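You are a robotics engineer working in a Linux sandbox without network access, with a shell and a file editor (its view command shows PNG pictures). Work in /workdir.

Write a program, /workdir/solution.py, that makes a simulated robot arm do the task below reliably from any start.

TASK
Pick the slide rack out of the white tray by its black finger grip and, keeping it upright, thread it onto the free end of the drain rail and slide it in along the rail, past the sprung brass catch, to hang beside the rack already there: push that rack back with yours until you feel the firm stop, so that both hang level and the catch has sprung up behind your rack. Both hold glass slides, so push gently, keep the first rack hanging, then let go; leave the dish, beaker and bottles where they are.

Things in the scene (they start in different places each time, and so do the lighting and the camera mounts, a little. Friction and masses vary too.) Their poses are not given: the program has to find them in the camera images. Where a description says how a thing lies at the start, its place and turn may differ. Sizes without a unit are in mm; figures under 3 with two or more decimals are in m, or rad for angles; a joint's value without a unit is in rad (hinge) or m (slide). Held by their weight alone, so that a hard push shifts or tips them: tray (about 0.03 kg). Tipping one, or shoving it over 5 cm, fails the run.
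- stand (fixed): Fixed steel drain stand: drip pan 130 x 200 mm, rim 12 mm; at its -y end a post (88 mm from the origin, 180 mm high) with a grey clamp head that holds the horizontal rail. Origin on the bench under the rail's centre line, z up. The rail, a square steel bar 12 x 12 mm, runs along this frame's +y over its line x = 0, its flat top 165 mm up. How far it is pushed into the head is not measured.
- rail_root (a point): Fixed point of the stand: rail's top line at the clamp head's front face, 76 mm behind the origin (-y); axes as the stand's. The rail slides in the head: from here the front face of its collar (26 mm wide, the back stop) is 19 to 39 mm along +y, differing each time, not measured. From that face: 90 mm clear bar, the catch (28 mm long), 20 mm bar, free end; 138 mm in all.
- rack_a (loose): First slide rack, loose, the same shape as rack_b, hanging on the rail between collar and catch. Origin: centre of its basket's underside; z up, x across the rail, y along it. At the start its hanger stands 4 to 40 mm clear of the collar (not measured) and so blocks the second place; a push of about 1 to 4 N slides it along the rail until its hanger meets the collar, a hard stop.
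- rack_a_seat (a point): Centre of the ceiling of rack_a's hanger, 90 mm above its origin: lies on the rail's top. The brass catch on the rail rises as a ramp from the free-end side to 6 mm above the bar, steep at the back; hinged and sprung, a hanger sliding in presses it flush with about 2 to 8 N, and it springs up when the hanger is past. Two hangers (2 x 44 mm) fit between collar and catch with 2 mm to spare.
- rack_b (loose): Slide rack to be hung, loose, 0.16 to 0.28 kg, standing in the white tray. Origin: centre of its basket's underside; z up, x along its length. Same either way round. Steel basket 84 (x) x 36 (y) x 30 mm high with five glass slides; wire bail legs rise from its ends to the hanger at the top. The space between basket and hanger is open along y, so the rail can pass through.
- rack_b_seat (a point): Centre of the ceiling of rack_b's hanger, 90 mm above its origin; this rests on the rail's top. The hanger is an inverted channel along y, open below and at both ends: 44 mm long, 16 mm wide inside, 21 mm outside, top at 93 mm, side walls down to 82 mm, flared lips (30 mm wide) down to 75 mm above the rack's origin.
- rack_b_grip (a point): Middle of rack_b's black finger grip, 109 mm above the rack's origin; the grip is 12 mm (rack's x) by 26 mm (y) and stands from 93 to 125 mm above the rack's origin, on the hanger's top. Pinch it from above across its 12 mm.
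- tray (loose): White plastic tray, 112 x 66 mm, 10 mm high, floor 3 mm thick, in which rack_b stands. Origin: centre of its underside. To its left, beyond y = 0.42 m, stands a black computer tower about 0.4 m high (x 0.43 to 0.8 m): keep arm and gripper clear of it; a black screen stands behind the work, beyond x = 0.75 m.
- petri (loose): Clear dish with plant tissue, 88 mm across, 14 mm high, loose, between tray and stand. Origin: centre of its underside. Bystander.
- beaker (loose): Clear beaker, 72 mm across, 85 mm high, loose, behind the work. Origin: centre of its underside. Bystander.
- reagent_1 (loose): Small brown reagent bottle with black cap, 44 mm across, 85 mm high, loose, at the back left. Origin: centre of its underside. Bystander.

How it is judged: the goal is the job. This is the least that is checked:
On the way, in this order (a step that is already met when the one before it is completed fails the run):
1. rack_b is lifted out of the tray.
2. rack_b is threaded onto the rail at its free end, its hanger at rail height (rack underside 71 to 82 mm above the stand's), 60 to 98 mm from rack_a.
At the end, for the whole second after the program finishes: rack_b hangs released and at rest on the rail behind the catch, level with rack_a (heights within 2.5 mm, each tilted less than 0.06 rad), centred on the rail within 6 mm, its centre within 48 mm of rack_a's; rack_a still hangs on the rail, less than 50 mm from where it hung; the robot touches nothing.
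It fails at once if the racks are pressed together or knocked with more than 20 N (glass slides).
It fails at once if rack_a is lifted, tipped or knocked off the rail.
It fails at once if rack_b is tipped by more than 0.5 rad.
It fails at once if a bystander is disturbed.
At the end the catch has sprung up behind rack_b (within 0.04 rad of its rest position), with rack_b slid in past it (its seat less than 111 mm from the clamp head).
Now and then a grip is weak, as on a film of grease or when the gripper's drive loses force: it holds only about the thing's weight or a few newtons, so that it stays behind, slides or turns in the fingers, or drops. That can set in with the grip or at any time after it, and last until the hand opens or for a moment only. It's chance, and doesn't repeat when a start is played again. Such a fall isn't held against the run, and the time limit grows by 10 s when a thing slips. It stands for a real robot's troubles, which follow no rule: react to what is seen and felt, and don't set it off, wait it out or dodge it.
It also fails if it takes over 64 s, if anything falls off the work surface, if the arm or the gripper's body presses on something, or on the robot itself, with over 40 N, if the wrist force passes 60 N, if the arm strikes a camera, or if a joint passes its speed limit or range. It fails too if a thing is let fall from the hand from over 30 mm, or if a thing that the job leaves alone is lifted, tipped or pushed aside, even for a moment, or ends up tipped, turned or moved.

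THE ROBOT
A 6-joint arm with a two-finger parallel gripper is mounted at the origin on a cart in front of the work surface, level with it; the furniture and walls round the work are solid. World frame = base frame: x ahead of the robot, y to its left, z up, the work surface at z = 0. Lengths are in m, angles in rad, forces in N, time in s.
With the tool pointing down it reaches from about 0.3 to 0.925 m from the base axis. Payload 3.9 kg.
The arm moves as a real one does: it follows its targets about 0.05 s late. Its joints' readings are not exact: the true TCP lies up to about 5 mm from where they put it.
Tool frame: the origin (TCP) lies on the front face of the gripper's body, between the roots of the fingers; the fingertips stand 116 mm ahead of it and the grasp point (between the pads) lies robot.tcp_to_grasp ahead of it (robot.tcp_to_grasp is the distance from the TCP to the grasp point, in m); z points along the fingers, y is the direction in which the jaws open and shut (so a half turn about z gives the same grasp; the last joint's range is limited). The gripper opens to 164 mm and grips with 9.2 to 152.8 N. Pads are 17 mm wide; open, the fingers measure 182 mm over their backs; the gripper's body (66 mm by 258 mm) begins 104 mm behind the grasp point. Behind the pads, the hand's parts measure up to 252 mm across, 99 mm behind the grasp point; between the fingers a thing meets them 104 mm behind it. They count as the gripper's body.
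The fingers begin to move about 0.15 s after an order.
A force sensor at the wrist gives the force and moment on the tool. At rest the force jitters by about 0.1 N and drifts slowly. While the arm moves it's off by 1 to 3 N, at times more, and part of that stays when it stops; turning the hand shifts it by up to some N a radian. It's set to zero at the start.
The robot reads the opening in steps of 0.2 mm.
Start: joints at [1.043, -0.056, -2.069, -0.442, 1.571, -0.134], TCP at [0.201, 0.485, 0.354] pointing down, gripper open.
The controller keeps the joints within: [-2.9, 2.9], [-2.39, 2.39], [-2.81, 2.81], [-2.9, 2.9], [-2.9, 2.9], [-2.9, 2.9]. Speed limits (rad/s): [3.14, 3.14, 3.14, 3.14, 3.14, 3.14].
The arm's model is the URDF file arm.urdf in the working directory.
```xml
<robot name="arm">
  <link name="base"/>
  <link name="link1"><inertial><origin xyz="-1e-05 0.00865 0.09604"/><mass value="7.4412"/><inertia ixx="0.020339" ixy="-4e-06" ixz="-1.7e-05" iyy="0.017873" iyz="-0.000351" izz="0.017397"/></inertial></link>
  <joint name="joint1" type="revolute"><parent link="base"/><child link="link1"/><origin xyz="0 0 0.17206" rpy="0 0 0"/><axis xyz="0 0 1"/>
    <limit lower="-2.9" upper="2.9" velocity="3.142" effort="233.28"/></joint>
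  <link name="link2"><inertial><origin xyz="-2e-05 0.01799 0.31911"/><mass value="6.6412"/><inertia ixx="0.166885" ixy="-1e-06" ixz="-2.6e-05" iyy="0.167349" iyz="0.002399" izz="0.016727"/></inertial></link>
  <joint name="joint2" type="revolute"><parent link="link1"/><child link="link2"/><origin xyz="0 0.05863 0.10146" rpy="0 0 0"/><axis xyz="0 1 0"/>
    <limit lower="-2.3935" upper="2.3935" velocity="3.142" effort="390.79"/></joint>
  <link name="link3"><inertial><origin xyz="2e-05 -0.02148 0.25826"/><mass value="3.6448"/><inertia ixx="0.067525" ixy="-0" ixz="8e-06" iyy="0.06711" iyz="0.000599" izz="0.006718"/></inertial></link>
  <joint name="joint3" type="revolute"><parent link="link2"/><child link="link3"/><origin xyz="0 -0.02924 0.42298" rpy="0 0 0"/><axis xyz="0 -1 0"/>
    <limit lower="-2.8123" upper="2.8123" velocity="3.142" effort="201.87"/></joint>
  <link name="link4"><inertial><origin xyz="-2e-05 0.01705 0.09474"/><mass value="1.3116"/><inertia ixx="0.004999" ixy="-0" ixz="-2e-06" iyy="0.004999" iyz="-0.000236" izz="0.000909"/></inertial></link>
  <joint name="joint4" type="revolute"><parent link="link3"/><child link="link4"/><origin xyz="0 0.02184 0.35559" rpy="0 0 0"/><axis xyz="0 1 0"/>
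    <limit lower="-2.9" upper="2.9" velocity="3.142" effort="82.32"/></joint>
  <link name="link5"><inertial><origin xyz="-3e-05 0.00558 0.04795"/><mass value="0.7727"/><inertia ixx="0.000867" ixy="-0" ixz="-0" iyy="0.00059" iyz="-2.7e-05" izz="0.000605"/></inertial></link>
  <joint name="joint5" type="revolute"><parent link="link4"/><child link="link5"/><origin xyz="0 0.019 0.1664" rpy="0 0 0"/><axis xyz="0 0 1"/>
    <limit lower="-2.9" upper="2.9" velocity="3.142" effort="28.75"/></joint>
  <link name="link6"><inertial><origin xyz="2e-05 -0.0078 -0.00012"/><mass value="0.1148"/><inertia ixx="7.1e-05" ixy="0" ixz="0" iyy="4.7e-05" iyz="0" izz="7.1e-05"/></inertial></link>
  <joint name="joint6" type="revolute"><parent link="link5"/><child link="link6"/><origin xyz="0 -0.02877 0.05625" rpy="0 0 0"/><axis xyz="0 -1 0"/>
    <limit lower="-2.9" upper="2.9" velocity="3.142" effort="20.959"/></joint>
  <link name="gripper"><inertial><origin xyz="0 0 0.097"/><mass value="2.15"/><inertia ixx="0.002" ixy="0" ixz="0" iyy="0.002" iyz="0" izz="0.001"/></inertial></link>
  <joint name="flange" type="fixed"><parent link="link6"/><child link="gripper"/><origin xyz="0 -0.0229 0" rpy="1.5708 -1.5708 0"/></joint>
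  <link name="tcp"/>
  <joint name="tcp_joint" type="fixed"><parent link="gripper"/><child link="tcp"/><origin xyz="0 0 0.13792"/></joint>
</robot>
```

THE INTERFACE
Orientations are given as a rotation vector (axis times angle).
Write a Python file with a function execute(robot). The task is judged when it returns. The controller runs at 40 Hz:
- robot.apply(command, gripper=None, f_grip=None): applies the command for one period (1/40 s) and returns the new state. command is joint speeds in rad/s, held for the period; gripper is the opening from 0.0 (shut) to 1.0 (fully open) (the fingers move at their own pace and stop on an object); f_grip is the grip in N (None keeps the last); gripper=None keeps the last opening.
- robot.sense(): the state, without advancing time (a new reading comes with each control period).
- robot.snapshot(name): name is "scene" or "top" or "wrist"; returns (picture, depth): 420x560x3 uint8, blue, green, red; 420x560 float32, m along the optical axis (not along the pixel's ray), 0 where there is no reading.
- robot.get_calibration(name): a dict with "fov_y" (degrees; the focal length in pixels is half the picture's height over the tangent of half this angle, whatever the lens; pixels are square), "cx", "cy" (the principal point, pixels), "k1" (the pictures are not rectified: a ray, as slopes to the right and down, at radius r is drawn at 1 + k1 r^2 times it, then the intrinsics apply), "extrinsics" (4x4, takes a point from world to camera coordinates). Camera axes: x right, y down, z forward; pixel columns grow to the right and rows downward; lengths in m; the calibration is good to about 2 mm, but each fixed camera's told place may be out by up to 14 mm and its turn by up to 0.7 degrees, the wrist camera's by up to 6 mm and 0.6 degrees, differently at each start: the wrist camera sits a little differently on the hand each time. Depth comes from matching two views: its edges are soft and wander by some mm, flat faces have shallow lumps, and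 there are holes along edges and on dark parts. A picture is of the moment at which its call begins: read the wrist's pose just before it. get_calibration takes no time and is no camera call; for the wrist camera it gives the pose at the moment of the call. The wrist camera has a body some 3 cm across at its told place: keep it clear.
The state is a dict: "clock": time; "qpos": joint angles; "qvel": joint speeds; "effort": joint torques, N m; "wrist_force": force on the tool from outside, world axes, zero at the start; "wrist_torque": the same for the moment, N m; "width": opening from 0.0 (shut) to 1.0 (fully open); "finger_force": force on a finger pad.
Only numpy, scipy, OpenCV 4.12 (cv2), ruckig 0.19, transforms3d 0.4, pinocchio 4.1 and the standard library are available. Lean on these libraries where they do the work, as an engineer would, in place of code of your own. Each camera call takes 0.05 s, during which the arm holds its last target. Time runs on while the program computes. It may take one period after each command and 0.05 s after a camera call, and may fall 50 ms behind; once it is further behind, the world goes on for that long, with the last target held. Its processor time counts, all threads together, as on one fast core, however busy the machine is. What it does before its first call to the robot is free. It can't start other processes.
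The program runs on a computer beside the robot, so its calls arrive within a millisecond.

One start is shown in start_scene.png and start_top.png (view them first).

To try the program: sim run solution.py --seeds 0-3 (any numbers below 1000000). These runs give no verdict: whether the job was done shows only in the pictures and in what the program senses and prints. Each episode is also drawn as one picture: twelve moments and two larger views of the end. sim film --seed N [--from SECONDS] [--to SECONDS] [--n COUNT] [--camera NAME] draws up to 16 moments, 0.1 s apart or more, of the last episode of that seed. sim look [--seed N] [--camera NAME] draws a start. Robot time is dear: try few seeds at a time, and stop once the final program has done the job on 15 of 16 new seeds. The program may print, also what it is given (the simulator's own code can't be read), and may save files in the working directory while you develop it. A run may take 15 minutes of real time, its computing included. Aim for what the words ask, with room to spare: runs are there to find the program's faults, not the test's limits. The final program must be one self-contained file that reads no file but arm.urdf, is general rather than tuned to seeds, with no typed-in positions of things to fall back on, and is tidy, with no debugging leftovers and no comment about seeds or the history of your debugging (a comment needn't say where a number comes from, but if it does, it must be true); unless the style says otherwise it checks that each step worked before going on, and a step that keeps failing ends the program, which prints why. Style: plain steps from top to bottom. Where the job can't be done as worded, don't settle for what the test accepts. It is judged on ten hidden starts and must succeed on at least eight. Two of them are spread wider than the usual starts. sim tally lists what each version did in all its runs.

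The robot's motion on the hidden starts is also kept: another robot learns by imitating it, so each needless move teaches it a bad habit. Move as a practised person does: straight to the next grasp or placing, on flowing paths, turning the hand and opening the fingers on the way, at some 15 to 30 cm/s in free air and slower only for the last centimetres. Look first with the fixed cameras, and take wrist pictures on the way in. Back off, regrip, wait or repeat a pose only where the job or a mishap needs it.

View /workdir/start_scene.png

View /workdir/start_top.png

```bash
cd /workdir; ls -la; sim --help; cat arm.urdf | head -50; nproc; python3 -V; python3 -c "import matplotlib"
```

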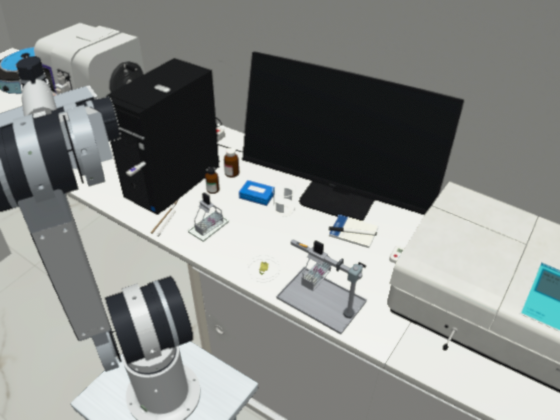

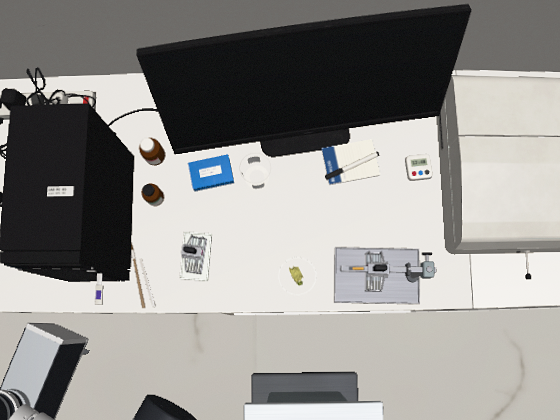

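```text
total 552
drwxr-xr-x  3 agent agent   4096 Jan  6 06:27 .
drwxr-xr-x 23 root  root    4096 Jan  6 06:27 ..
-rw-r--r--  1 agent agent   3058 Jan  1  1970 arm.urdf
drwxr-xr-x  2 agent agent   4096 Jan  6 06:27 pics
-rw-r--r--  1 agent agent 248998 Jan  1  1970 start_scene.png
-rw-r--r--  1 agent agent 298422 Jan  1  1970 start_top.png
usage: sim [-h] {run,look,film,tally} ...

positional arguments:
  {run,look,film,tally}

options:
  -h, --help            show this help message and exit
<robot name="arm">
  <link name="base"/>
  <link name="link1"><inertial><origin xyz="-1e-05 0.00865 0.09604"/><mass value="7.4412"/><inertia ixx="0.020339" ixy="-4e-06" ixz="-1.7e-05" iyy="0.017873" iyz="-0.000351" izz="0.017397"/></inertial></link>
  <joint name="joint1" type="revolute"><parent link="base"/><child link="link1"/><origin xyz="0 0 0.17206" rpy="0 0 0"/><axis xyz="0 0 1"/>
    <limit lower="-2.9" upper="2.9" velocity="3.142" effort="233.28"/></joint>
  <link name="link2"><inertial><origin xyz="-2e-05 0.01799 0.31911"/><mass value="6.6412"/><inertia ixx="0.166885" ixy="-1e-06" ixz="-2.6e-05" iyy="0.167349" iyz="0.002399" izz="0.016727"/></inertial></link>
  <joint name="joint2" type="revolute"><parent link="link1"/><child link="link2"/><origin xyz="0 0.05863 0.10146" rpy="0 0 0"/><axis xyz="0 1 0"/>
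    <limit lower="-2.3935" upper="2.3935" velocity="3.142" effort="390.79"/></joint>
  <link name="link3"><inertial><origin xyz="2e-05 -0.02148 0.25826"/><mass value="3.6448"/><inertia ixx="0.067525" ixy="-0" ixz="8e-06" iyy="0.06711" iyz="0.000599" izz="0.006718"/></inertial></link>
  <joint name="joint3" type="revolute"><parent link="link2"/><child link="link3"/><origin xyz="0 -0.02924 0.42298" rpy="0 0 0"/><axis xyz="0 -1 0"/>
    <limit lower="-2.8123" upper="2.8123" velocity="3.142" effort="201.87"/></joint>
  <link name="link4"><inertial><origin xyz="-2e-05 0.01705 0.09474"/><mass value="1.3116"/><inertia ixx="0.004999" ixy="-0" ixz="-2e-06" iyy="0.004999" iyz="-0.000236" izz="0.000909"/></inertial></link>
  <joint name="joint4" type="revolute"><parent link="link3"/><child link="link4"/><origin xyz="0 0.02184 0.35559" rpy="0 0 0"/><axis xyz="0 1 0"/>
    <limit lower="-2.9" upper="2.9" velocity="3.142" effort="82.32"/></joint>
  <link name="link5"><inertial><origin xyz="-3e-05 0.00558 0.04795"/><mass value="0.7727"/><inertia ixx="0.000867" ixy="-0" ixz="-0" iyy="0.00059" iyz="-2.7e-05" izz="0.000605"/></inertial></link>
  <joint name="joint5" type="revolute"><parent link="link4"/><child link="link5"/><origin xyz="0 0.019 0.1664" rpy="0 0 0"/><axis xyz="0 0 1"/>
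    <limit lower="-2.9" upper="2.9" velocity="3.142" effort="28.75"/></joint>
  <link name="link6"><inertial><origin xyz="2e-05 -0.0078 -0.00012"/><mass value="0.1148"/><inertia ixx="7.1e-05" ixy="0" ixz="0" iyy="4.7e-05" iyz="0" izz="7.1e-05"/></inertial></link>
  <joint name="joint6" type="revolute"><parent link="link5"/><child link="link6"/><origin xyz="0 -0.02877 0.05625" rpy="0 0 0"/><axis xyz="0 -1 0"/>
    <limit lower="-2.9" upper="2.9" velocity="3.142" effort="20.959"/></joint>
  <link name="gripper"><inertial><origin xyz="0 0 0.097"/><mass value="2.15"/><inertia ixx="0.002" ixy="0" ixz="0" iyy="0.002" iyz="0" izz="0.001"/></inertial></link>
  <joint name="flange" type="fixed"><parent link="link6"/><child link="gripper"/><origin xyz="0 -0.0229 0" rpy="1.5708 -1.5708 0"/></joint>
  <link name="tcp"/>
  <joint name="tcp_joint" type="fixed"><parent link="gripper"/><child link="tcp"/><origin xyz="0 0 0.13792"/></joint>
</robot>4
Python 3.13.15
Traceback (most recent call last):
  File "<string>", line 1, in <module>
    import matplotlib
ModuleNotFoundError: No module named 'matplotlib'
```

```bash
cd /workdir; for c in run look film tally; do sim $c --help; done; ls pics
cat > probe.py <<'E'
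import numpy as np, pickle, time, os
def execute(robot):
    d={}
    print([a for a in dir(robot) if not a.startswith('_')], robot.tcp_to_grasp)
    s=robot.sense(); print(s)
    for n in ['top','scene','wrist']:
        c=robot.get_calibration(n); im,dp=robot.snapshot(n); d[n]=(im,dp,c); print(n,c, np.linalg.inv(c['extrinsics']))
    d['s']=s
    pickle.dump(d,open('data/p_%d.pkl'%time.time_ns(),'wb'))
E
mkdir -p data; sim run probe.py --seeds 0-5; ls data pics
```

```text
usage: sim run [-h] [--seeds SEEDS] [--film] program

positional arguments:
  program

options:
  -h, --help     show this help message and exit
  --seeds SEEDS
  --film
usage: sim look [-h] [--seed SEED] [--camera CAMERA]

options:
  -h, --help       show this help message and exit
  --seed SEED
  --camera CAMERA
usage: sim film [-h] [--seed SEED] [--from START] [--to STOP] [--n N]
                [--camera CAMERA]

options:
  -h, --help       show this help message and exit
  --seed SEED
  --from START
  --to STOP
  --n N
  --camera CAMERA
usage: sim tally [-h] [program]

positional arguments:
  program

options:
  -h, --help  show this help message and exit
seed 0: ran (1.45 s)
  peaks (forces smoothed over 0.04 s; joint_speed as a share of its limit): {'wrist_N': 0.04, 'joint_speed': 0.0}
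  printed:
    ['Unreachable', 'apply', 'get_calibration', 'sense', 'snapshot', 'tcp_to_grasp'] 0.1042
    {'clock': 0.0, 'qpos': array([ 1.04278551, -0.05624043, -2.06951574, -0.44137078,  1.57079872,
           -0.13423802]), 'qvel': array([ 7.71714817e-04, -1.13092042e-03, -2.01834652e-03, -1.11849021e-03,
           -2.06939499e-03, -1.49704282e-05]), 'effort': array([ 1.09721833e-02, -3.13302979e+01,  2.95616533e+01, -7.83692196e+00,
            5.64621746e-03,  5.49008165e-03]), 'wrist_force': array([0., 0., 0.]), 'wrist_torque': array([-5.19305724e-05, -7.30679744e-04,  4.41995776e-04]), 'finger_force': 0.0, 'width': 1.0001889552602705}
    top {'fov_y': 38.1239409089319, 'cx': 279.39151264474924, 'cy': 217.10978878151772, 'k1': -0.16712433878298, 'extrinsics': array([[-0.0030964 , -0.9999938 ,  0.00167713,  0.07139606],
           [-0.98381968,  0.00274588, -0.17914044,  0.58452533],
           [ 0.17913472, -0.00220469, -0.98382208,  1.33180438],
           [ 0.        ,  0.        ,  0.        ,  1.        ]])} [[-0.0030964  -0.98381968  0.17913472  0.33671618]
     [-0.9999938   0.00274588 -0.00220469  0.07272679]
     [ 0.00167713 -0.17914044 -0.98382208  1.41485094]
     [ 0.          0.          0.          1.        ]]
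    scene {'fov_y': 42.798454807549604, 'cx': 278.76537261245926, 'cy': 213.64748241860596, 'k1': -0.1769512164978934, 'extrinsics': array([[ 0.55448772, -0.83159201, -0.03159281, -0.26366796],
           [-0.56730117, -0.34994372, -0.74545877,  0.40934522],
           [ 0.60886185,  0.43127037, -0.66580261,  1.19654457],
           [ 0.        ,  0.        ,  0.        ,  1.        ]])} [[ 0.55448772 -0.56730117  0.60886185 -0.35010767]
     [-0.83159201 -0.34994372  0.43127037 -0.5920506 ]
     [-0.03159281 -0.74545877 -0.66580261  1.09348247]
     [ 0.          0.          0.          1.        ]]
    wrist {'fov_y': 48.44203908192816, 'cx': 274.8943241459811, 'cy': 210.90583683951607, 'k1': 0.012589674080633616, 'extrinsics': array([[ 9.23663239e-01, -3.83204561e-01, -6.97175654e-04,
             2.07454828e-02],
           [-3.73418780e-01, -9.00481484e-01,  2.22915928e-01,
             4.82633231e-01],
           [-8.60501939e-02, -2.05638909e-01, -9.74837424e-01,
             5.95968187e-01],
           [ 0.00000000e+00,  0.00000000e+00,  0.00000000e+00,
             1.00000000e+00]])} [[ 9.23663239e-01 -3.73418780e-01 -8.60501939e-02  2.12345651e-01]
     [-3.83204561e-01 -9.00481484e-01 -2.05638909e-01  5.65106300e-01]
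     [-6.97175654e-04  2.22915928e-01 -9.74837424e-01  4.73399921e-01]
     [ 0.00000000e+00  0.00000000e+00  0.00000000e+00  1.00000000e+00]]
seed 1: ran (1.45 s)
  peaks (forces smoothed over 0.04 s; joint_speed as a share of its limit): {'wrist_N': 0.04, 'joint_speed': 0.0}
  printed:
    ['Unreachable', 'apply', 'get_calibration', 'sense', 'snapshot', 'tcp_to_grasp'] 0.1042
    {'clock': 0.0, 'qpos': array([ 1.04280308, -0.05622432, -2.06954026, -0.44138827,  1.57080368,
           -0.13419153]), 'qvel': array([-0.00053316, -0.00021108, -0.00174004, -0.00041169,  0.00156165,
            0.00163148]), 'effort': array([ 1.39151558e-02, -3.13480940e+01,  2.95683702e+01, -7.83490653e+00,
            2.06429504e-02,  1.26995594e-02]), 'wrist_force': array([0., 0., 0.]), 'wrist_torque': array([0.00846899, 0.00564567, 0.00319121]), 'finger_force': 0.0, 'width': 1.0001889552602705}
    top {'fov_y': 38.1239409089319, 'cx': 279.39151264474924, 'cy': 217.10978878151772, 'k1': -0.16712433878298, 'extrinsics': array([[-0.01879905, -0.99982208, -0.00155227,  0.07336364],
           [-0.9876325 ,  0.01881152, -0.15565403,  0.53987582],
           [ 0.15565553, -0.00139308, -0.98781041,  1.33615467],
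           [ 0.        ,  0.        ,  0.        ,  1.        ]])} [[-1.87990504e-02 -9.87632498e-01  1.55655535e-01  3.26598203e-01]
     [-9.99822077e-01  1.88115173e-02 -1.39307506e-03  6.50560714e-02]
     [-1.55227059e-03 -1.55654029e-01 -9.87810414e-01  1.40401523e+00]
     [ 0.00000000e+00  0.00000000e+00  0.00000000e+00  1.00000000e+00]]
    scene {'fov_y': 42.798454807549604, 'cx': 278.76537261245926, 'cy': 213.64748241860596, 'k1': -0.1769512164978934, 'extrinsics': array([[ 0.57101304, -0.82092159, -0.0056431 , -0.27416793],
           [-0.5424528 , -0.37213961, -0.7531647 ,  0.42793061],
           [ 0.61618914,  0.43312799, -0.65780779,  1.16711123],
           [ 0.        ,  0.        ,  0.        ,  1.        ]])} [[ 0.57101304 -0.5424528   0.61618914 -0.33047564]
     [-0.82092159 -0.37213961  0.43312799 -0.57132898]
     [-0.0056431  -0.7531647  -0.65780779  1.08848993]
     [ 0.          0.          0.          1.        ]]
    wrist {'fov_y': 48.44203908192816, 'cx': 274.8943241459811, 'cy': 210.90583683951607, 'k1': 0.012589674080633616, 'extrinsics': array([[ 9.23663239e-01, -3.83204561e-01, -6.97175654e-04,
             2.07345896e-02],
           [-3.73418780e-01, -9.00481484e-01,  2.22915928e-01,
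             4.82632263e-01],
           [-8.60501939e-02, -2.05638909e-01, -9.74837424e-01,
             5.95967418e-01],
           [ 0.00000000e+00,  0.00000000e+00,  0.00000000e+00,
             1.00000000e+00]])} [[ 9.23663239e-01 -3.73418780e-01 -8.60501939e-02  2.12355285e-01]
     [-3.83204561e-01 -9.00481484e-01 -2.05638909e-01  5.65101095e-01]
     [-6.97175654e-04  2.22915928e-01 -9.74837424e-01  4.73399380e-01]
     [ 0.00000000e+00  0.00000000e+00  0.00000000e+00  1.00000000e+00]]
seed 2: ran (1.45 s)
  peaks (forces smoothed over 0.04 s; joint_speed as a share of its limit): {'wrist_N': 0.04, 'joint_speed': 0.0}
  printed:
    ['Unreachable', 'apply', 'get_calibration', 'sense', 'snapshot', 'tcp_to_grasp'] 0.1042
    {'clock': 0.0, 'qpos': array([ 1.04282674, -0.05622372, -2.06952895, -0.44137242,  1.57078456,
           -0.13417743]), 'qvel': array([-0.00076847, -0.00138919,  0.00107124,  0.00034766,  0.00064734,
           -0.00140245]), 'effort': array([ 1.10209367e-02, -3.13600568e+01,  2.95611229e+01, -7.83719251e+00,
            6.87765041e-03, -9.71424846e-03]), 'wrist_force': array([0., 0., 0.]), 'wrist_torque': array([-0.00013001,  0.00123036,  0.00092781]), 'finger_force': 0.0, 'width': 1.0001889552602705}
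    top {'fov_y': 38.1239409089319, 'cx': 279.39151264474924, 'cy': 217.10978878151772, 'k1': -0.16712433878298, 'extrinsics': array([[-0.03026959, -0.99949045, -0.01012894,  0.07796516],
           [-0.98346981,  0.03159127, -0.17829503,  0.56996864],
           [ 0.17852417,  0.00456459, -0.98392494,  1.36129278],
           [ 0.        ,  0.        ,  0.        ,  1.        ]])} [[-0.03026959 -0.98346981  0.17852417  0.31988326]
     [-0.99949045  0.03159127  0.00456459  0.05370566]
     [-0.01012894 -0.17829503 -0.98392494  1.4418222 ]
     [ 0.          0.          0.          1.        ]]
    scene {'fov_y': 42.798454807549604, 'cx': 278.76537261245926, 'cy': 213.64748241860596, 'k1': -0.1769512164978934, 'extrinsics': array([[ 0.57304975, -0.81951346, -0.00341585, -0.27164797],
           [-0.54496627, -0.37795136, -0.7484414 ,  0.40272218],
           [ 0.61206678,  0.43075568, -0.66319213,  1.19672236],
           [ 0.        ,  0.        ,  0.        ,  1.        ]])} [[ 0.57304975 -0.54496627  0.61206678 -0.3573362 ]
     [-0.81951346 -0.37795136  0.43075568 -0.58590473]
     [-0.00341585 -0.7484414  -0.66319213  1.0941429 ]
     [ 0.          0.          0.          1.        ]]
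    wrist {'fov_y': 48.44203908192816, 'cx': 274.8943241459811, 'cy': 210.90583683951607, 'k1': 0.012589674080633616, 'extrinsics': array([[ 9.23663239e-01, -3.83204561e-01, -6.97175654e-04,
             2.07260013e-02],
           [-3.73418780e-01, -9.00481484e-01,  2.22915928e-01,
             4.82638846e-01],
           [-8.60501939e-02, -2.05638909e-01, -9.74837424e-01,
             5.95966493e-01],
           [ 0.00000000e+00,  0.00000000e+00,  0.00000000e+00,
             1.00000000e+00]])} [[ 9.23663239e-01 -3.73418780e-01 -8.60501939e-02  2.12365596e-01]
     [-3.83204561e-01 -9.00481484e-01 -2.05638909e-01  5.65103542e-01]
     [-6.97175654e-04  2.22915928e-01 -9.74837424e-01  4.73397004e-01]
     [ 0.00000000e+00  0.00000000e+00  0.00000000e+00  1.00000000e+00]]
seed 3: ran (1.45 s)
  peaks (forces smoothed over 0.04 s; joint_speed as a share of its limit): {'wrist_N': 0.04, 'joint_speed': 0.0}
  printed:
    ['Unreachable', 'apply', 'get_calibration', 'sense', 'snapshot', 'tcp_to_grasp'] 0.1042
    {'clock': 0.0, 'qpos': array([ 1.04280969, -0.05622688, -2.06954651, -0.44137441,  1.57082734,
           -0.13420079]), 'qvel': array([-1.07921735e-03,  3.99088205e-04,  7.77975095e-05,  7.23274627e-04,
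           -8.68789392e-04, -9.59332489e-04]), 'effort': array([-3.37739578e-04, -3.13801554e+01,  2.95580655e+01, -7.82196691e+00,
            1.32817732e-02, -1.88461779e-03]), 'wrist_force': array([0., 0., 0.]), 'wrist_torque': array([-0.00666717,  0.00104426,  0.00508255]), 'finger_force': 0.0, 'width': 1.0001889552602705}
    top {'fov_y': 38.1239409089319, 'cx': 279.39151264474924, 'cy': 217.10978878151772, 'k1': -0.16712433878298, 'extrinsics': array([[-1.20338810e-02, -9.99927538e-01, -3.21755128e-04,
             5.82571686e-02],
           [-9.86636294e-01,  1.19262135e-02, -1.62501041e-01,
             5.62292498e-01],
           [ 1.62493103e-01, -1.63806291e-03, -9.86708320e-01,
             1.36175964e+00],
           [ 0.00000000e+00,  0.00000000e+00,  0.00000000e+00,
             1.00000000e+00]])} [[-1.20338810e-02 -9.86636294e-01  1.62493103e-01  3.34202696e-01]
     [-9.99927538e-01  1.19262135e-02 -1.63806291e-03  5.37775748e-02]
     [-3.21755128e-04 -1.62501041e-01 -9.86708320e-01  1.43505143e+00]
     [ 0.00000000e+00  0.00000000e+00  0.00000000e+00  1.00000000e+00]]
    scene {'fov_y': 42.798454807549604, 'cx': 278.76537261245926, 'cy': 213.64748241860596, 'k1': -0.1769512164978934, 'extrinsics': array([[ 0.59968291, -0.79988933,  0.02361065, -0.27682328],
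           [-0.51965897, -0.41169014, -0.74864263,  0.40771139],
           [ 0.60855152,  0.4366787 , -0.66255321,  1.18816106],
           [ 0.        ,  0.        ,  0.        ,  1.        ]])} [[ 0.59968291 -0.51965897  0.60855152 -0.34518015]
     [-0.79988933 -0.41169014  0.4366787  -0.57242186]
     [ 0.02361065 -0.74864263 -0.66255321  1.09898603]
     [ 0.          0.          0.          1.        ]]
    wrist {'fov_y': 48.44203908192816, 'cx': 274.8943241459811, 'cy': 210.90583683951607, 'k1': 0.012589674080633616, 'extrinsics': array([[ 9.23663239e-01, -3.83204561e-01, -6.97175654e-04,
             2.07401789e-02],
           [-3.73418780e-01, -9.00481484e-01,  2.22915928e-01,
             4.82632118e-01],
           [-8.60501939e-02, -2.05638909e-01, -9.74837424e-01,
             5.95967844e-01],
           [ 0.00000000e+00,  0.00000000e+00,  0.00000000e+00,
             1.00000000e+00]])} [[ 9.23663239e-01 -3.73418780e-01 -8.60501939e-02  2.12350104e-01]
     [-3.83204561e-01 -9.00481484e-01 -2.05638909e-01  5.65103194e-01]
     [-6.97175654e-04  2.22915928e-01 -9.74837424e-01  4.73399831e-01]
     [ 0.00000000e+00  0.00000000e+00  0.00000000e+00  1.00000000e+00]]
seed 4: ran (1.45 s)
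  peaks (forces smoothed over 0.04 s; joint_speed as a share of its limit): {'wrist_N': 0.04, 'joint_speed': 0.0}
  printed:
    ['Unreachable', 'apply', 'get_calibration', 'sense', 'snapshot', 'tcp_to_grasp'] 0.1042
    {'clock': 0.0, 'qpos': array([ 1.04280723, -0.05622358, -2.06953391, -0.44136032,  1.57080735,
           -0.13420199]), 'qvel': array([-3.78100787e-04, -9.68806028e-05, -6.65422719e-04, -1.17543312e-03,
           -1.36694291e-03,  4.33883277e-04]), 'effort': array([ 8.65416187e-03, -3.13705866e+01,  2.95580047e+01, -7.83181067e+00,
           -5.25928001e-03, -7.36491182e-03]), 'wrist_force': array([0., 0., 0.]), 'wrist_torque': array([ 0.0011827 , -0.00221205,  0.01035131]), 'finger_force': 0.0, 'width': 1.0001889552602705}
    top {'fov_y': 38.1239409089319, 'cx': 279.39151264474924, 'cy': 217.10978878151772, 'k1': -0.16712433878298, 'extrinsics': array([[-3.72447917e-02, -9.99305692e-01,  9.79495001e-04,
             7.39756254e-02],
           [-9.82558501e-01,  3.64418796e-02, -1.82347970e-01,
             5.76814422e-01],
           [ 1.82185670e-01, -7.75392330e-03, -9.83233573e-01,
             1.31396728e+00],
           [ 0.00000000e+00,  0.00000000e+00,  0.00000000e+00,
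             1.00000000e+00]])} [[-3.72447917e-02 -9.82558501e-01  1.82185670e-01  3.30123111e-01]
     [-9.99305692e-01  3.64418796e-02 -7.75392330e-03  6.30924633e-02]
     [ 9.79495001e-04 -1.82347970e-01 -9.83233573e-01  1.39704522e+00]
     [ 0.00000000e+00  0.00000000e+00  0.00000000e+00  1.00000000e+00]]
    scene {'fov_y': 42.798454807549604, 'cx': 278.76537261245926, 'cy': 213.64748241860596, 'k1': -0.1769512164978934, 'extrinsics': array([[ 0.56839962, -0.82274927,  0.0023459 , -0.27284825],
           [-0.55892342, -0.3882237 , -0.73272571,  0.40969859],
           [ 0.60376028,  0.41516984, -0.68052004,  1.19939684],
           [ 0.        ,  0.        ,  0.        ,  1.        ]])} [[ 0.56839962 -0.55892342  0.60376028 -0.3400712 ]
     [-0.82274927 -0.3882237   0.41516984 -0.56338439]
     [ 0.0023459  -0.73272571 -0.68052004  1.11705036]
     [ 0.          0.          0.          1.        ]]
    wrist {'fov_y': 48.44203908192816, 'cx': 274.8943241459811, 'cy': 210.90583683951607, 'k1': 0.012589674080633616, 'extrinsics': array([[ 9.23663239e-01, -3.83204561e-01, -6.97175654e-04,
             2.07325748e-02],
           [-3.73418780e-01, -9.00481484e-01,  2.22915928e-01,
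             4.82631107e-01],
           [-8.60501939e-02, -2.05638909e-01, -9.74837424e-01,
             5.95967303e-01],
           [ 0.00000000e+00,  0.00000000e+00,  0.00000000e+00,
             1.00000000e+00]])} [[ 9.23663239e-01 -3.73418780e-01 -8.60501939e-02  2.12356704e-01]
     [-3.83204561e-01 -9.00481484e-01 -2.05638909e-01  5.65099259e-01]
     [-6.97175654e-04  2.22915928e-01 -9.74837424e-01  4.73399524e-01]
     [ 0.00000000e+00  0.00000000e+00  0.00000000e+00  1.00000000e+00]]
seed 5: ran (1.45 s)
  peaks (forces smoothed over 0.04 s; joint_speed as a share of its limit): {'wrist_N': 0.04, 'joint_speed': 0.0}
  printed:
    ['Unreachable', 'apply', 'get_calibration', 'sense', 'snapshot', 'tcp_to_grasp'] 0.1042
    {'clock': 0.0, 'qpos': array([ 1.04281102, -0.05624222, -2.06953849, -0.44140122,  1.57081069,
           -0.13422408]), 'qvel': array([ 3.40869351e-04,  1.44773577e-03, -1.04864474e-03, -2.01732675e-03,
            8.55369094e-05, -4.46388813e-05]), 'effort': array([ 9.99655308e-03, -3.13954599e+01,  2.95444116e+01, -7.82555557e+00,
           -8.90173123e-03,  6.37983432e-03]), 'wrist_force': array([0., 0., 0.]), 'wrist_torque': array([-0.009962  , -0.00350375, -0.0008499 ]), 'finger_force': 0.0, 'width': 1.0001889552602705}
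    top {'fov_y': 38.1239409089319, 'cx': 279.39151264474924, 'cy': 217.10978878151772, 'k1': -0.16712433878298, 'extrinsics': array([[-2.54281792e-02, -9.99676496e-01,  5.58524633e-04,
             6.81713323e-02],
           [-9.81529254e-01,  2.48605977e-02, -1.89689944e-01,
             5.70257879e-01],
           [ 1.89614693e-01, -5.37167814e-03, -9.81843884e-01,
             1.34711940e+00],
           [ 0.00000000e+00,  0.00000000e+00,  0.00000000e+00,
             1.00000000e+00]])} [[-2.54281792e-02 -9.81529254e-01  1.89614693e-01  3.06024633e-01]
     [-9.99676496e-01  2.48605977e-02 -5.37167814e-03  6.12086187e-02]
     [ 5.58524633e-04 -1.89689944e-01 -9.81843884e-01  1.43079505e+00]
     [ 0.00000000e+00  0.00000000e+00  0.00000000e+00  1.00000000e+00]]
    scene {'fov_y': 42.798454807549604, 'cx': 278.76537261245926, 'cy': 213.64748241860596, 'k1': -0.1769512164978934, 'extrinsics': array([[ 0.55940143, -0.82884969, -0.00884461, -0.26271908],
           [-0.54628572, -0.36062821, -0.75598889,  0.43801112],
           [ 0.62341155,  0.42773295, -0.65452469,  1.16700407],
           [ 0.        ,  0.        ,  0.        ,  1.        ]])} [[ 0.55940143 -0.54628572  0.62341155 -0.34127917]
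     [-0.82884969 -0.36062821  0.42773295 -0.55896156]
     [-0.00884461 -0.75598889 -0.65452469  1.09264087]
     [ 0.          0.          0.          1.        ]]
    wrist {'fov_y': 48.44203908192816, 'cx': 274.8943241459811, 'cy': 210.90583683951607, 'k1': 0.012589674080633616, 'extrinsics': array([[ 9.23663239e-01, -3.83204561e-01, -6.97175654e-04,
             2.07332175e-02],
           [-3.73418780e-01, -9.00481484e-01,  2.22915928e-01,
             4.82638952e-01],
           [-8.60501939e-02, -2.05638909e-01, -9.74837424e-01,
             5.95967061e-01],
           [ 0.00000000e+00,  0.00000000e+00,  0.00000000e+00,
             1.00000000e+00]])} [[ 9.23663239e-01 -3.73418780e-01 -8.60501939e-02  2.12359019e-01]
     [-3.83204561e-01 -9.00481484e-01 -2.05638909e-01  5.65106520e-01]
     [-6.97175654e-04  2.22915928e-01 -9.74837424e-01  4.73397540e-01]
     [ 0.00000000e+00  0.00000000e+00  0.00000000e+00  1.00000000e+00]]
6 run
data:
p_1799216924176768403.pkl
p_1799216924351004552.pkl
p_1799216924399761323.pkl
p_1799216924594286164.pkl
p_1799216931732338303.pkl
p_1799216932150107851.pkl

pics:
```

```bash
cd /workdir; cat > lib.py <<'E'
import numpy as np, cv2, pickle, glob
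def rays(c):
    f=210/np.tan(np.radians(c['fov_y'])/2)
    u,v=np.meshgrid(np.arange(560),np.arange(420))
    xd=(u-c['cx'])/f; yd=(v-c['cy'])/f
    x,y=xd.copy(),yd.copy()
    for _ in range(8):
        s=1+c['k1']*(x*x+y*y); x=xd/s;y=yd/s
    return np.dstack([x,y,np.ones_like(x)])
def cloud(dp,c):
    T=np.linalg.inv(c['extrinsics'])
    return (rays(c)*dp[...,None])@T[:3,:3].T+T[:3,3]
def hm(P,dp,lo=-.01,hi=.22):
    h=cv2.applyColorMap(np.clip((P[...,2]-lo)/(hi-lo)*255,0,255).astype(np.uint8),cv2.COLORMAP_TURBO); h[dp==0]=0; return h
E
cat > v.py <<'E'
from lib import *
rows=[]
fs=sorted(glob.glob('data/p_*'))
for f in fs:
    d=pickle.load(open(f,'rb')); im,dp,c=d['top']; P=cloud(dp,c)
    rows.append(np.hstack([cv2.resize(a[170:330,130:480],None,fx=2.5,fy=2.5,interpolation=cv2.INTER_NEAREST) for a in (im,hm(P,dp))]))
cv2.imwrite('a.png',np.vstack(rows[:3]));cv2.imwrite('b.png',np.vstack(rows[3:]))
d=pickle.load(open(fs[0],'rb'))
cv2.imwrite('c.png',np.vstack([np.hstack([d[n][0],hm(cloud(*d[n][1:]),d[n][1])]) for n in ('scene','wrist')]))
E
python3 v.py
```

View /workdir/a.png

View /workdir/b.png

View /workdir/c.png

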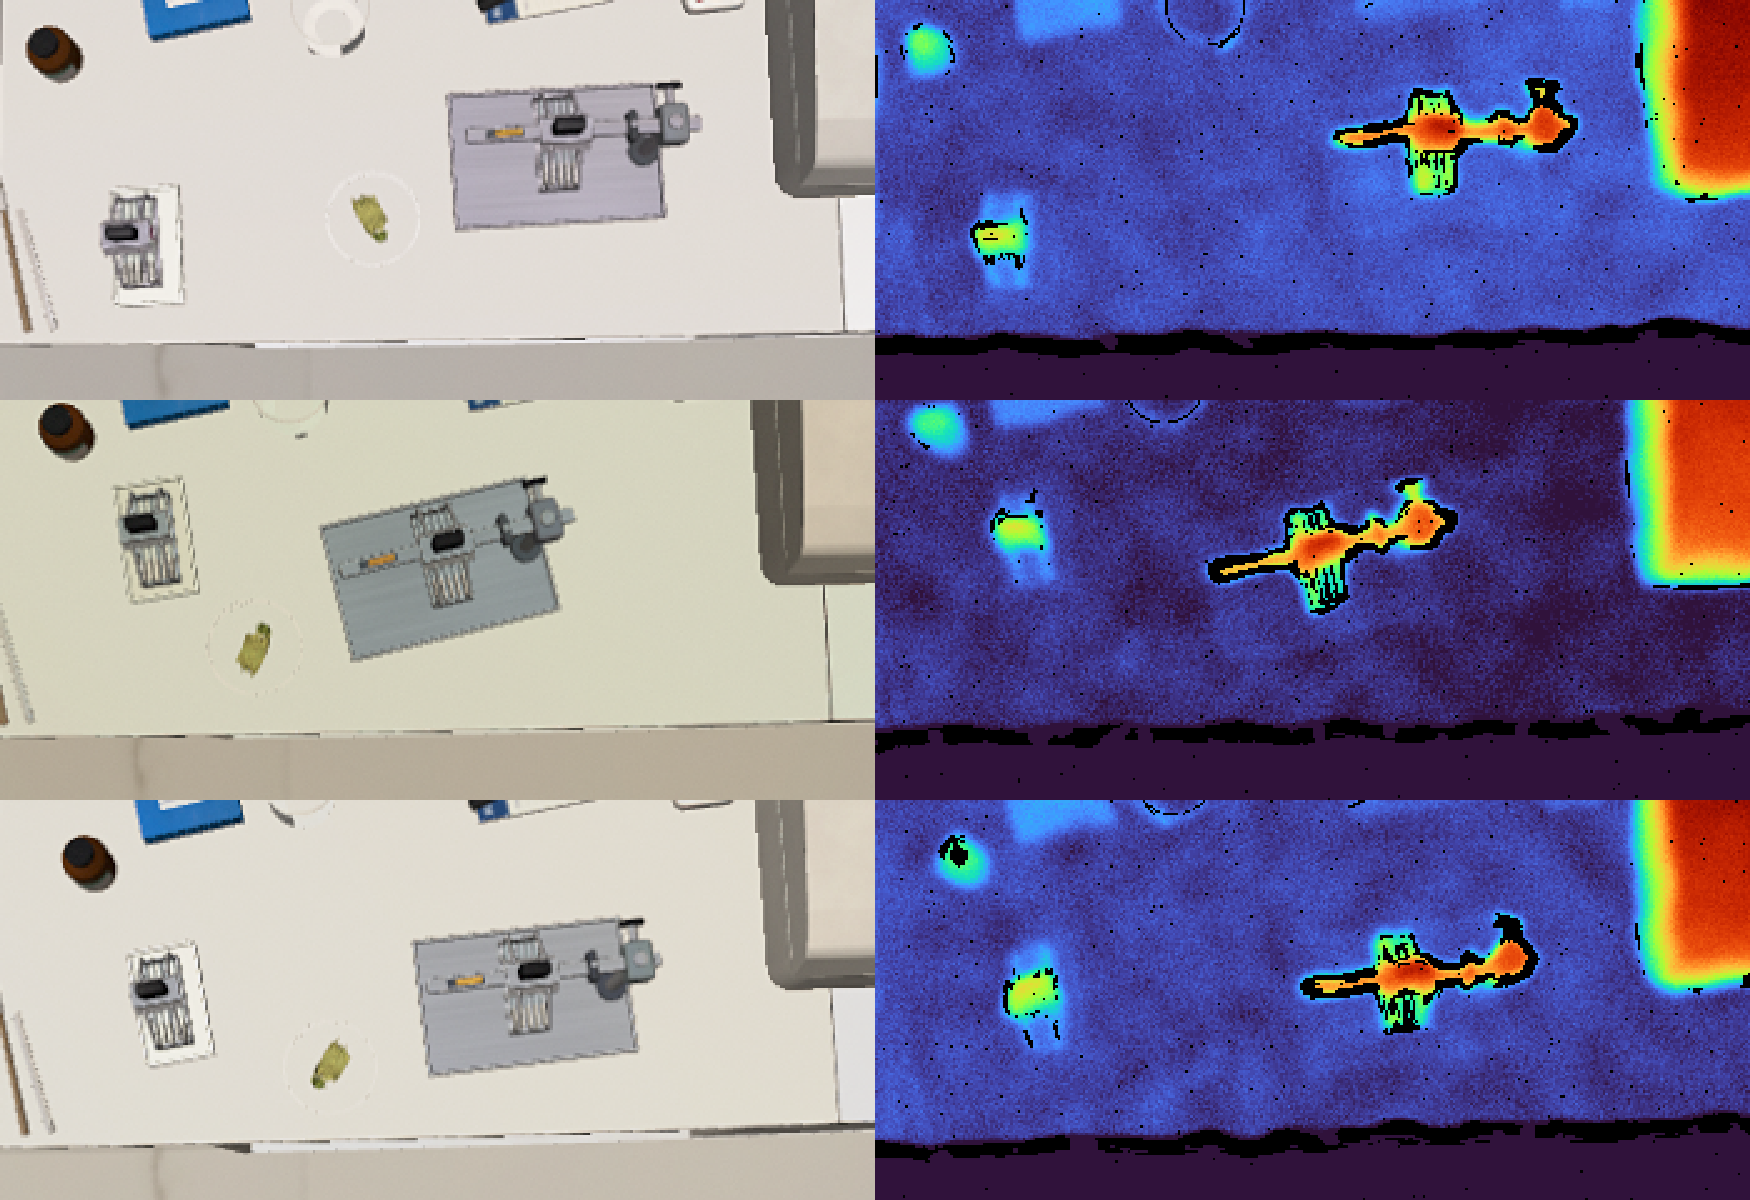

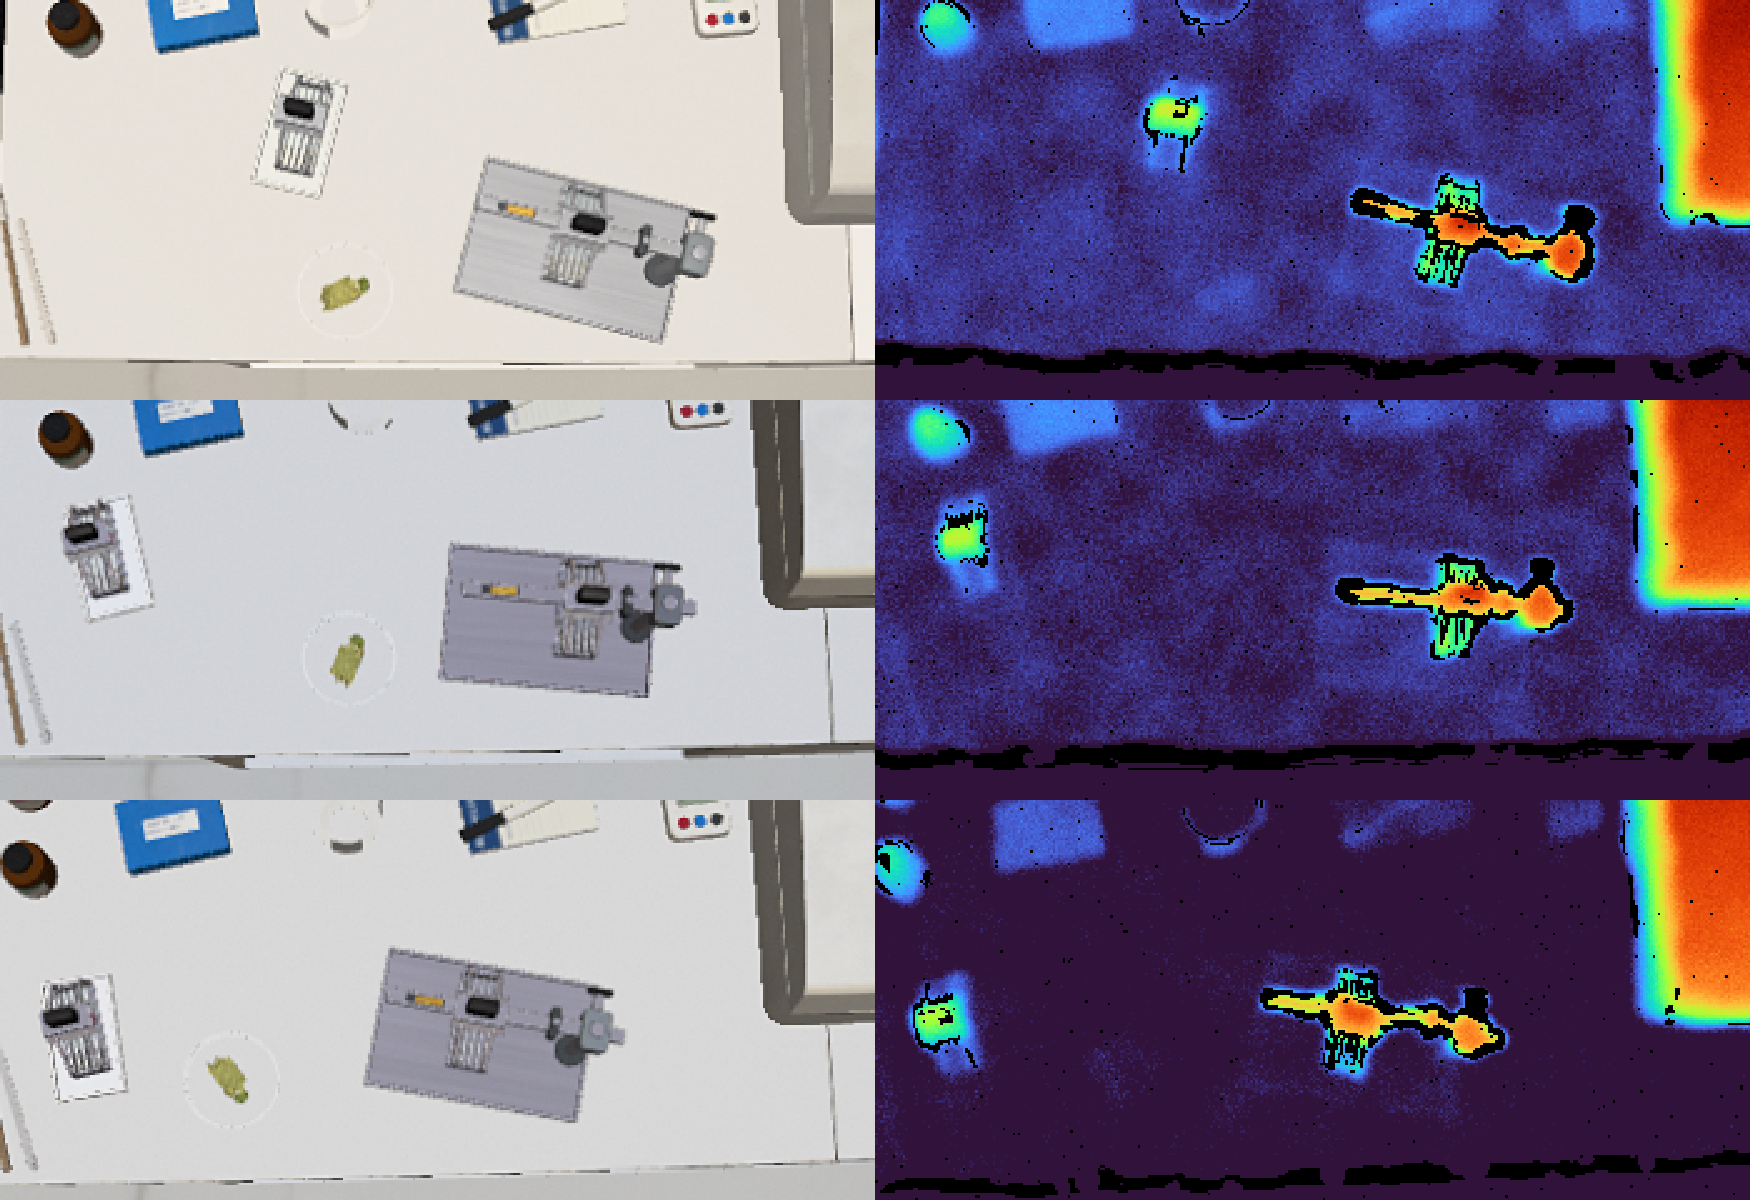

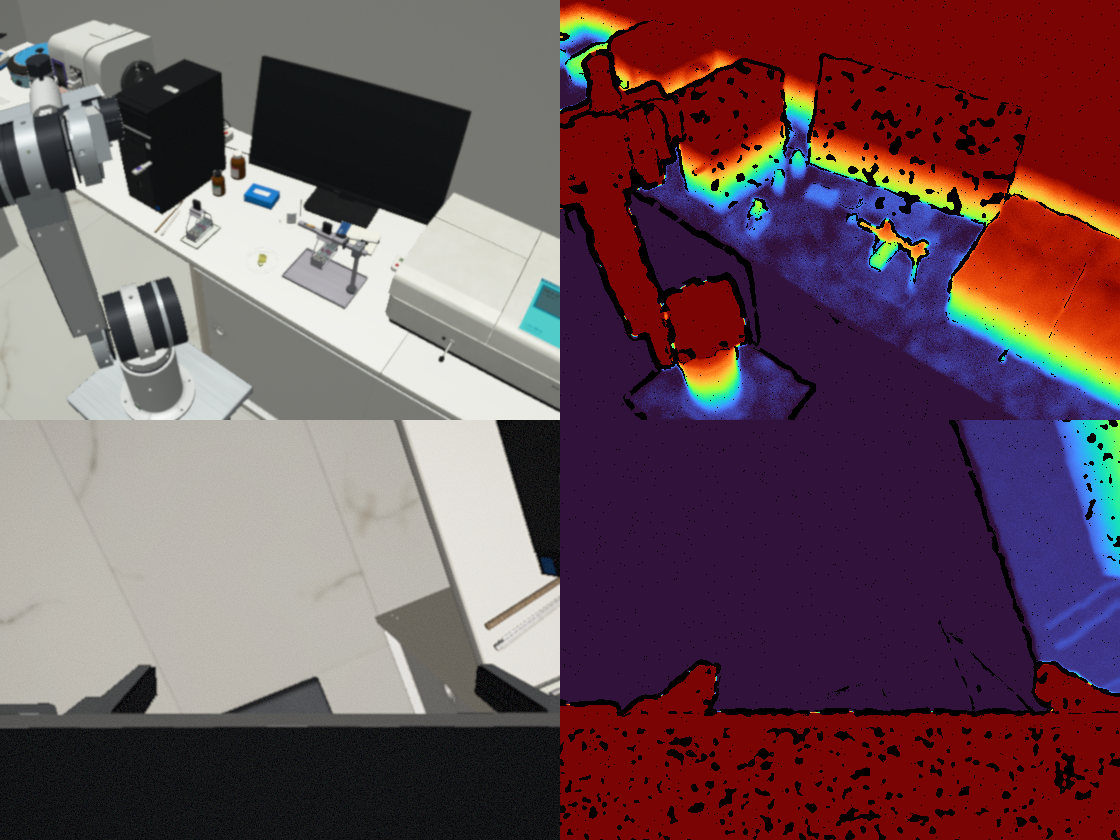

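```bash
cd /workdir; cat > v2.py <<'E'
from lib import *
import pinocchio as pin, ruckig
np.set_printoptions(precision=4,suppress=True,linewidth=150)
m=pin.buildModelFromUrdf('arm.urdf');D=m.createData()
fs=sorted(glob.glob('data/p_*'))
for f in fs:
    d=pickle.load(open(f,'rb')); im,dp,c=d['top']; P=cloud(dp,c)
    if f==fs[0]:
        pin.framesForwardKinematics(m,D,d['s']['qpos']);T=D.oMf[m.getFrameId('tcp')].homogeneous
        print(T);print(np.linalg.inv(T)@np.linalg.inv(d['wrist'][2]['extrinsics']))
    ok=(dp>0)&(abs(P[...,2])<.03)&(P[...,0]>.4)
    Q=P[ok];A=np.c_[Q[:,:2],np.ones(len(Q))];w=np.ones(len(Q),bool)
    for t in (.01,.006,.005):
        k=np.linalg.lstsq(A[w],Q[w,2],rcond=None)[0];w=abs(A@k-Q[:,2])<t
    H=P[...,2]-P[...,:2]@k[:2]-k[2]
    print(k)
    g=im.max(2)
    n,L,st,ce=cv2.connectedComponentsWithStats((g<60).astype(np.uint8))
    for i in range(1,n):
        if 15<st[i,4]<400:
            M=(L==i)&(dp>0)
            if M.sum()>3 and .04<np.median(H[M])<.25: print('  ',st[i],np.median(P[M],0)[:2],np.median(H[M]),np.median(im[L==i],0))
print([a for a in dir(ruckig.InputParameter) if a[0]!='_'])
E
python3 v2.py
```

```text
[[ 0.3837  0.9235 -0.0006  0.2013]
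 [ 0.9235 -0.3837 -0.001   0.4846]
 [-0.0011 -0.0002 -1.      0.3537]
 [ 0.      0.      0.      1.    ]]
[[ 0.0005 -0.9751 -0.2218  0.0785]
 [ 1.      0.0006 -0.0004 -0.0207]
 [ 0.0005 -0.2218  0.9751 -0.1198]
 [ 0.      0.      0.      1.    ]]
[ 0.0008 -0.0095  0.0089]
   [139 139  22  20 118] [0.7262 0.3435] 0.042402022389800634 [ 6. 22. 42.]
   [141 181  13  13 118] [0.6307 0.3536] 0.077147088463556 [32. 31. 33.]
   [146 184  16  16  73] [0.6197 0.3367] 0.04112794169085363 [ 8. 24. 43.]
   [351 216  13   8  62] [ 0.5309 -0.1063] 0.1813878207473356 [32.5 29.5 31. ]
   [391 223  11   5  20] [ 0.5251 -0.191 ] 0.14002174701021172 [51.  50.  49.5]
   [172 260  13   6  48] [0.4526 0.2705] 0.10672764334491734 [43.  40.  41.5]
   [520 268   6   5  25] [ 0.4272 -0.5148] 0.04723523893951387 [24. 21. 23.]
[ 0.0046  0.0084 -0.0049]
   [127 135  25  18 129] [0.7145 0.3705] 0.04842695105198419 [ 3. 19. 40.]
   [146 172  13  13 128] [0.6298 0.3479] 0.07454240006053316 [25. 27. 27.]
   [180 215  13   8  81] [0.5288 0.2651] 0.11197821951055505 [24. 24. 24.]
   [302 222  14   9  84] [0.4986 0.0042] 0.18846396103825996 [26.  25.5 27. ]
   [338 222  10   8  30] [ 0.5081 -0.0705] 0.14140143472319433 [52.  54.  54.5]
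   [515 264   5   5  22] [ 0.4165 -0.4808] 0.0536445859184847 [16.5 16.  17. ]
[0.0084 0.0032 0.0009]
   [138 138  21  24 142] [0.7384 0.358 ] 0.04322214236573322 [ 3. 17. 33.]
   [156 185  20  19 205] [0.6299 0.3194] 0.05398190771281763 [22. 26. 31.]
   [337 234  13   8  74] [ 0.4978 -0.0712] 0.18822195282303505 [27.5 28.  28. ]
   [185 242  12   7  71] [0.5032 0.2576] 0.11433553223300902 [33. 33. 35.]
[0.0001 0.0005 0.0006]
   [144 142  20  19 108] [0.7358 0.3516] 0.056874272212063245 [ 5.  23.5 45. ]
   [150 170  12  12 115] [0.6765 0.3527] 0.07434385217738818 [34. 33. 35.]
   [153 176  17  13  56] [0.6655 0.3368] 0.04265457006408939 [ 8. 25. 47.]
   [243 209  13   8  74] [0.5835 0.14  ] 0.11720104296051859 [31.  30.  32.5]
   [359 255  13   9  83] [ 0.4712 -0.1027] 0.18524662878065656 [31. 31. 32.]
   [525 281   5   5  24] [ 0.4288 -0.5018] 0.047870082551897876 [18.5 18.  18. ]
[ 0.0079 -0.0004 -0.0074]
   [146 175  13  12 118] [0.6603 0.346 ] 0.07996782207493766 [29. 26. 27.]
   [148 180  19  14  73] [0.6494 0.3319] 0.04399273964351873 [ 6. 23. 43.]
   [156 219  13   8  71] [0.553  0.3153] 0.11318897017257841 [33. 32. 34.]
   [361 244  13   8  58] [ 0.48   -0.1234] 0.17898257584257865 [33.5 34.  36. ]
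   [382 254  11   9  50] [ 0.4674 -0.1857] 0.07935351769362292 [50.  48.5 53. ]
   [515 272   5   6  23] [ 0.4214 -0.498 ] 0.05214570171853315 [24. 22. 21.]
[ 0.0043  0.0019 -0.0163]
   [ 53 104  22   3  30] [0.8815 0.5722] 0.04132470655687756 [27.5 26.  27. ]
   [131 187  12  13 113] [0.6456 0.3716] 0.07448765120144885 [28. 27. 27.]
   [135 188  17  18  92] [0.635  0.3591] 0.043032356535448055 [ 5.  18.  36.5]
   [316 249  13   8  80] [ 0.4798 -0.031 ] 0.18483113297653284 [38.5 37.5 38.5]
   [147 253  14   8  80] [0.4937 0.3288] 0.11813608380900975 [35.5 33.  35. ]
   [517 278   6   6  28] [ 0.413  -0.4933] 0.053998843766449436 [20. 18. 20.]
['control_interface', 'current_acceleration', 'current_position', 'current_velocity', 'degrees_of_freedom', 'duration_discretization', 'enabled', 'intermediate_positions', 'interrupt_calculation_duration', 'max_acceleration', 'max_jerk', 'max_position', 'max_velocity', 'min_acceleration', 'min_position', 'min_velocity', 'minimum_duration', 'per_dof_control_interface', 'per_dof_synchronization', 'per_section_max_acceleration', 'per_section_max_jerk', 'per_section_max_position', 'per_section_max_velocity', 'per_section_min_acceleration', 'per_section_min_position', 'per_section_min_velocity', 'per_section_minimum_duration', 'synchronization', 'target_acceleration', 'target_position', 'target_velocity', 'validate']
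```

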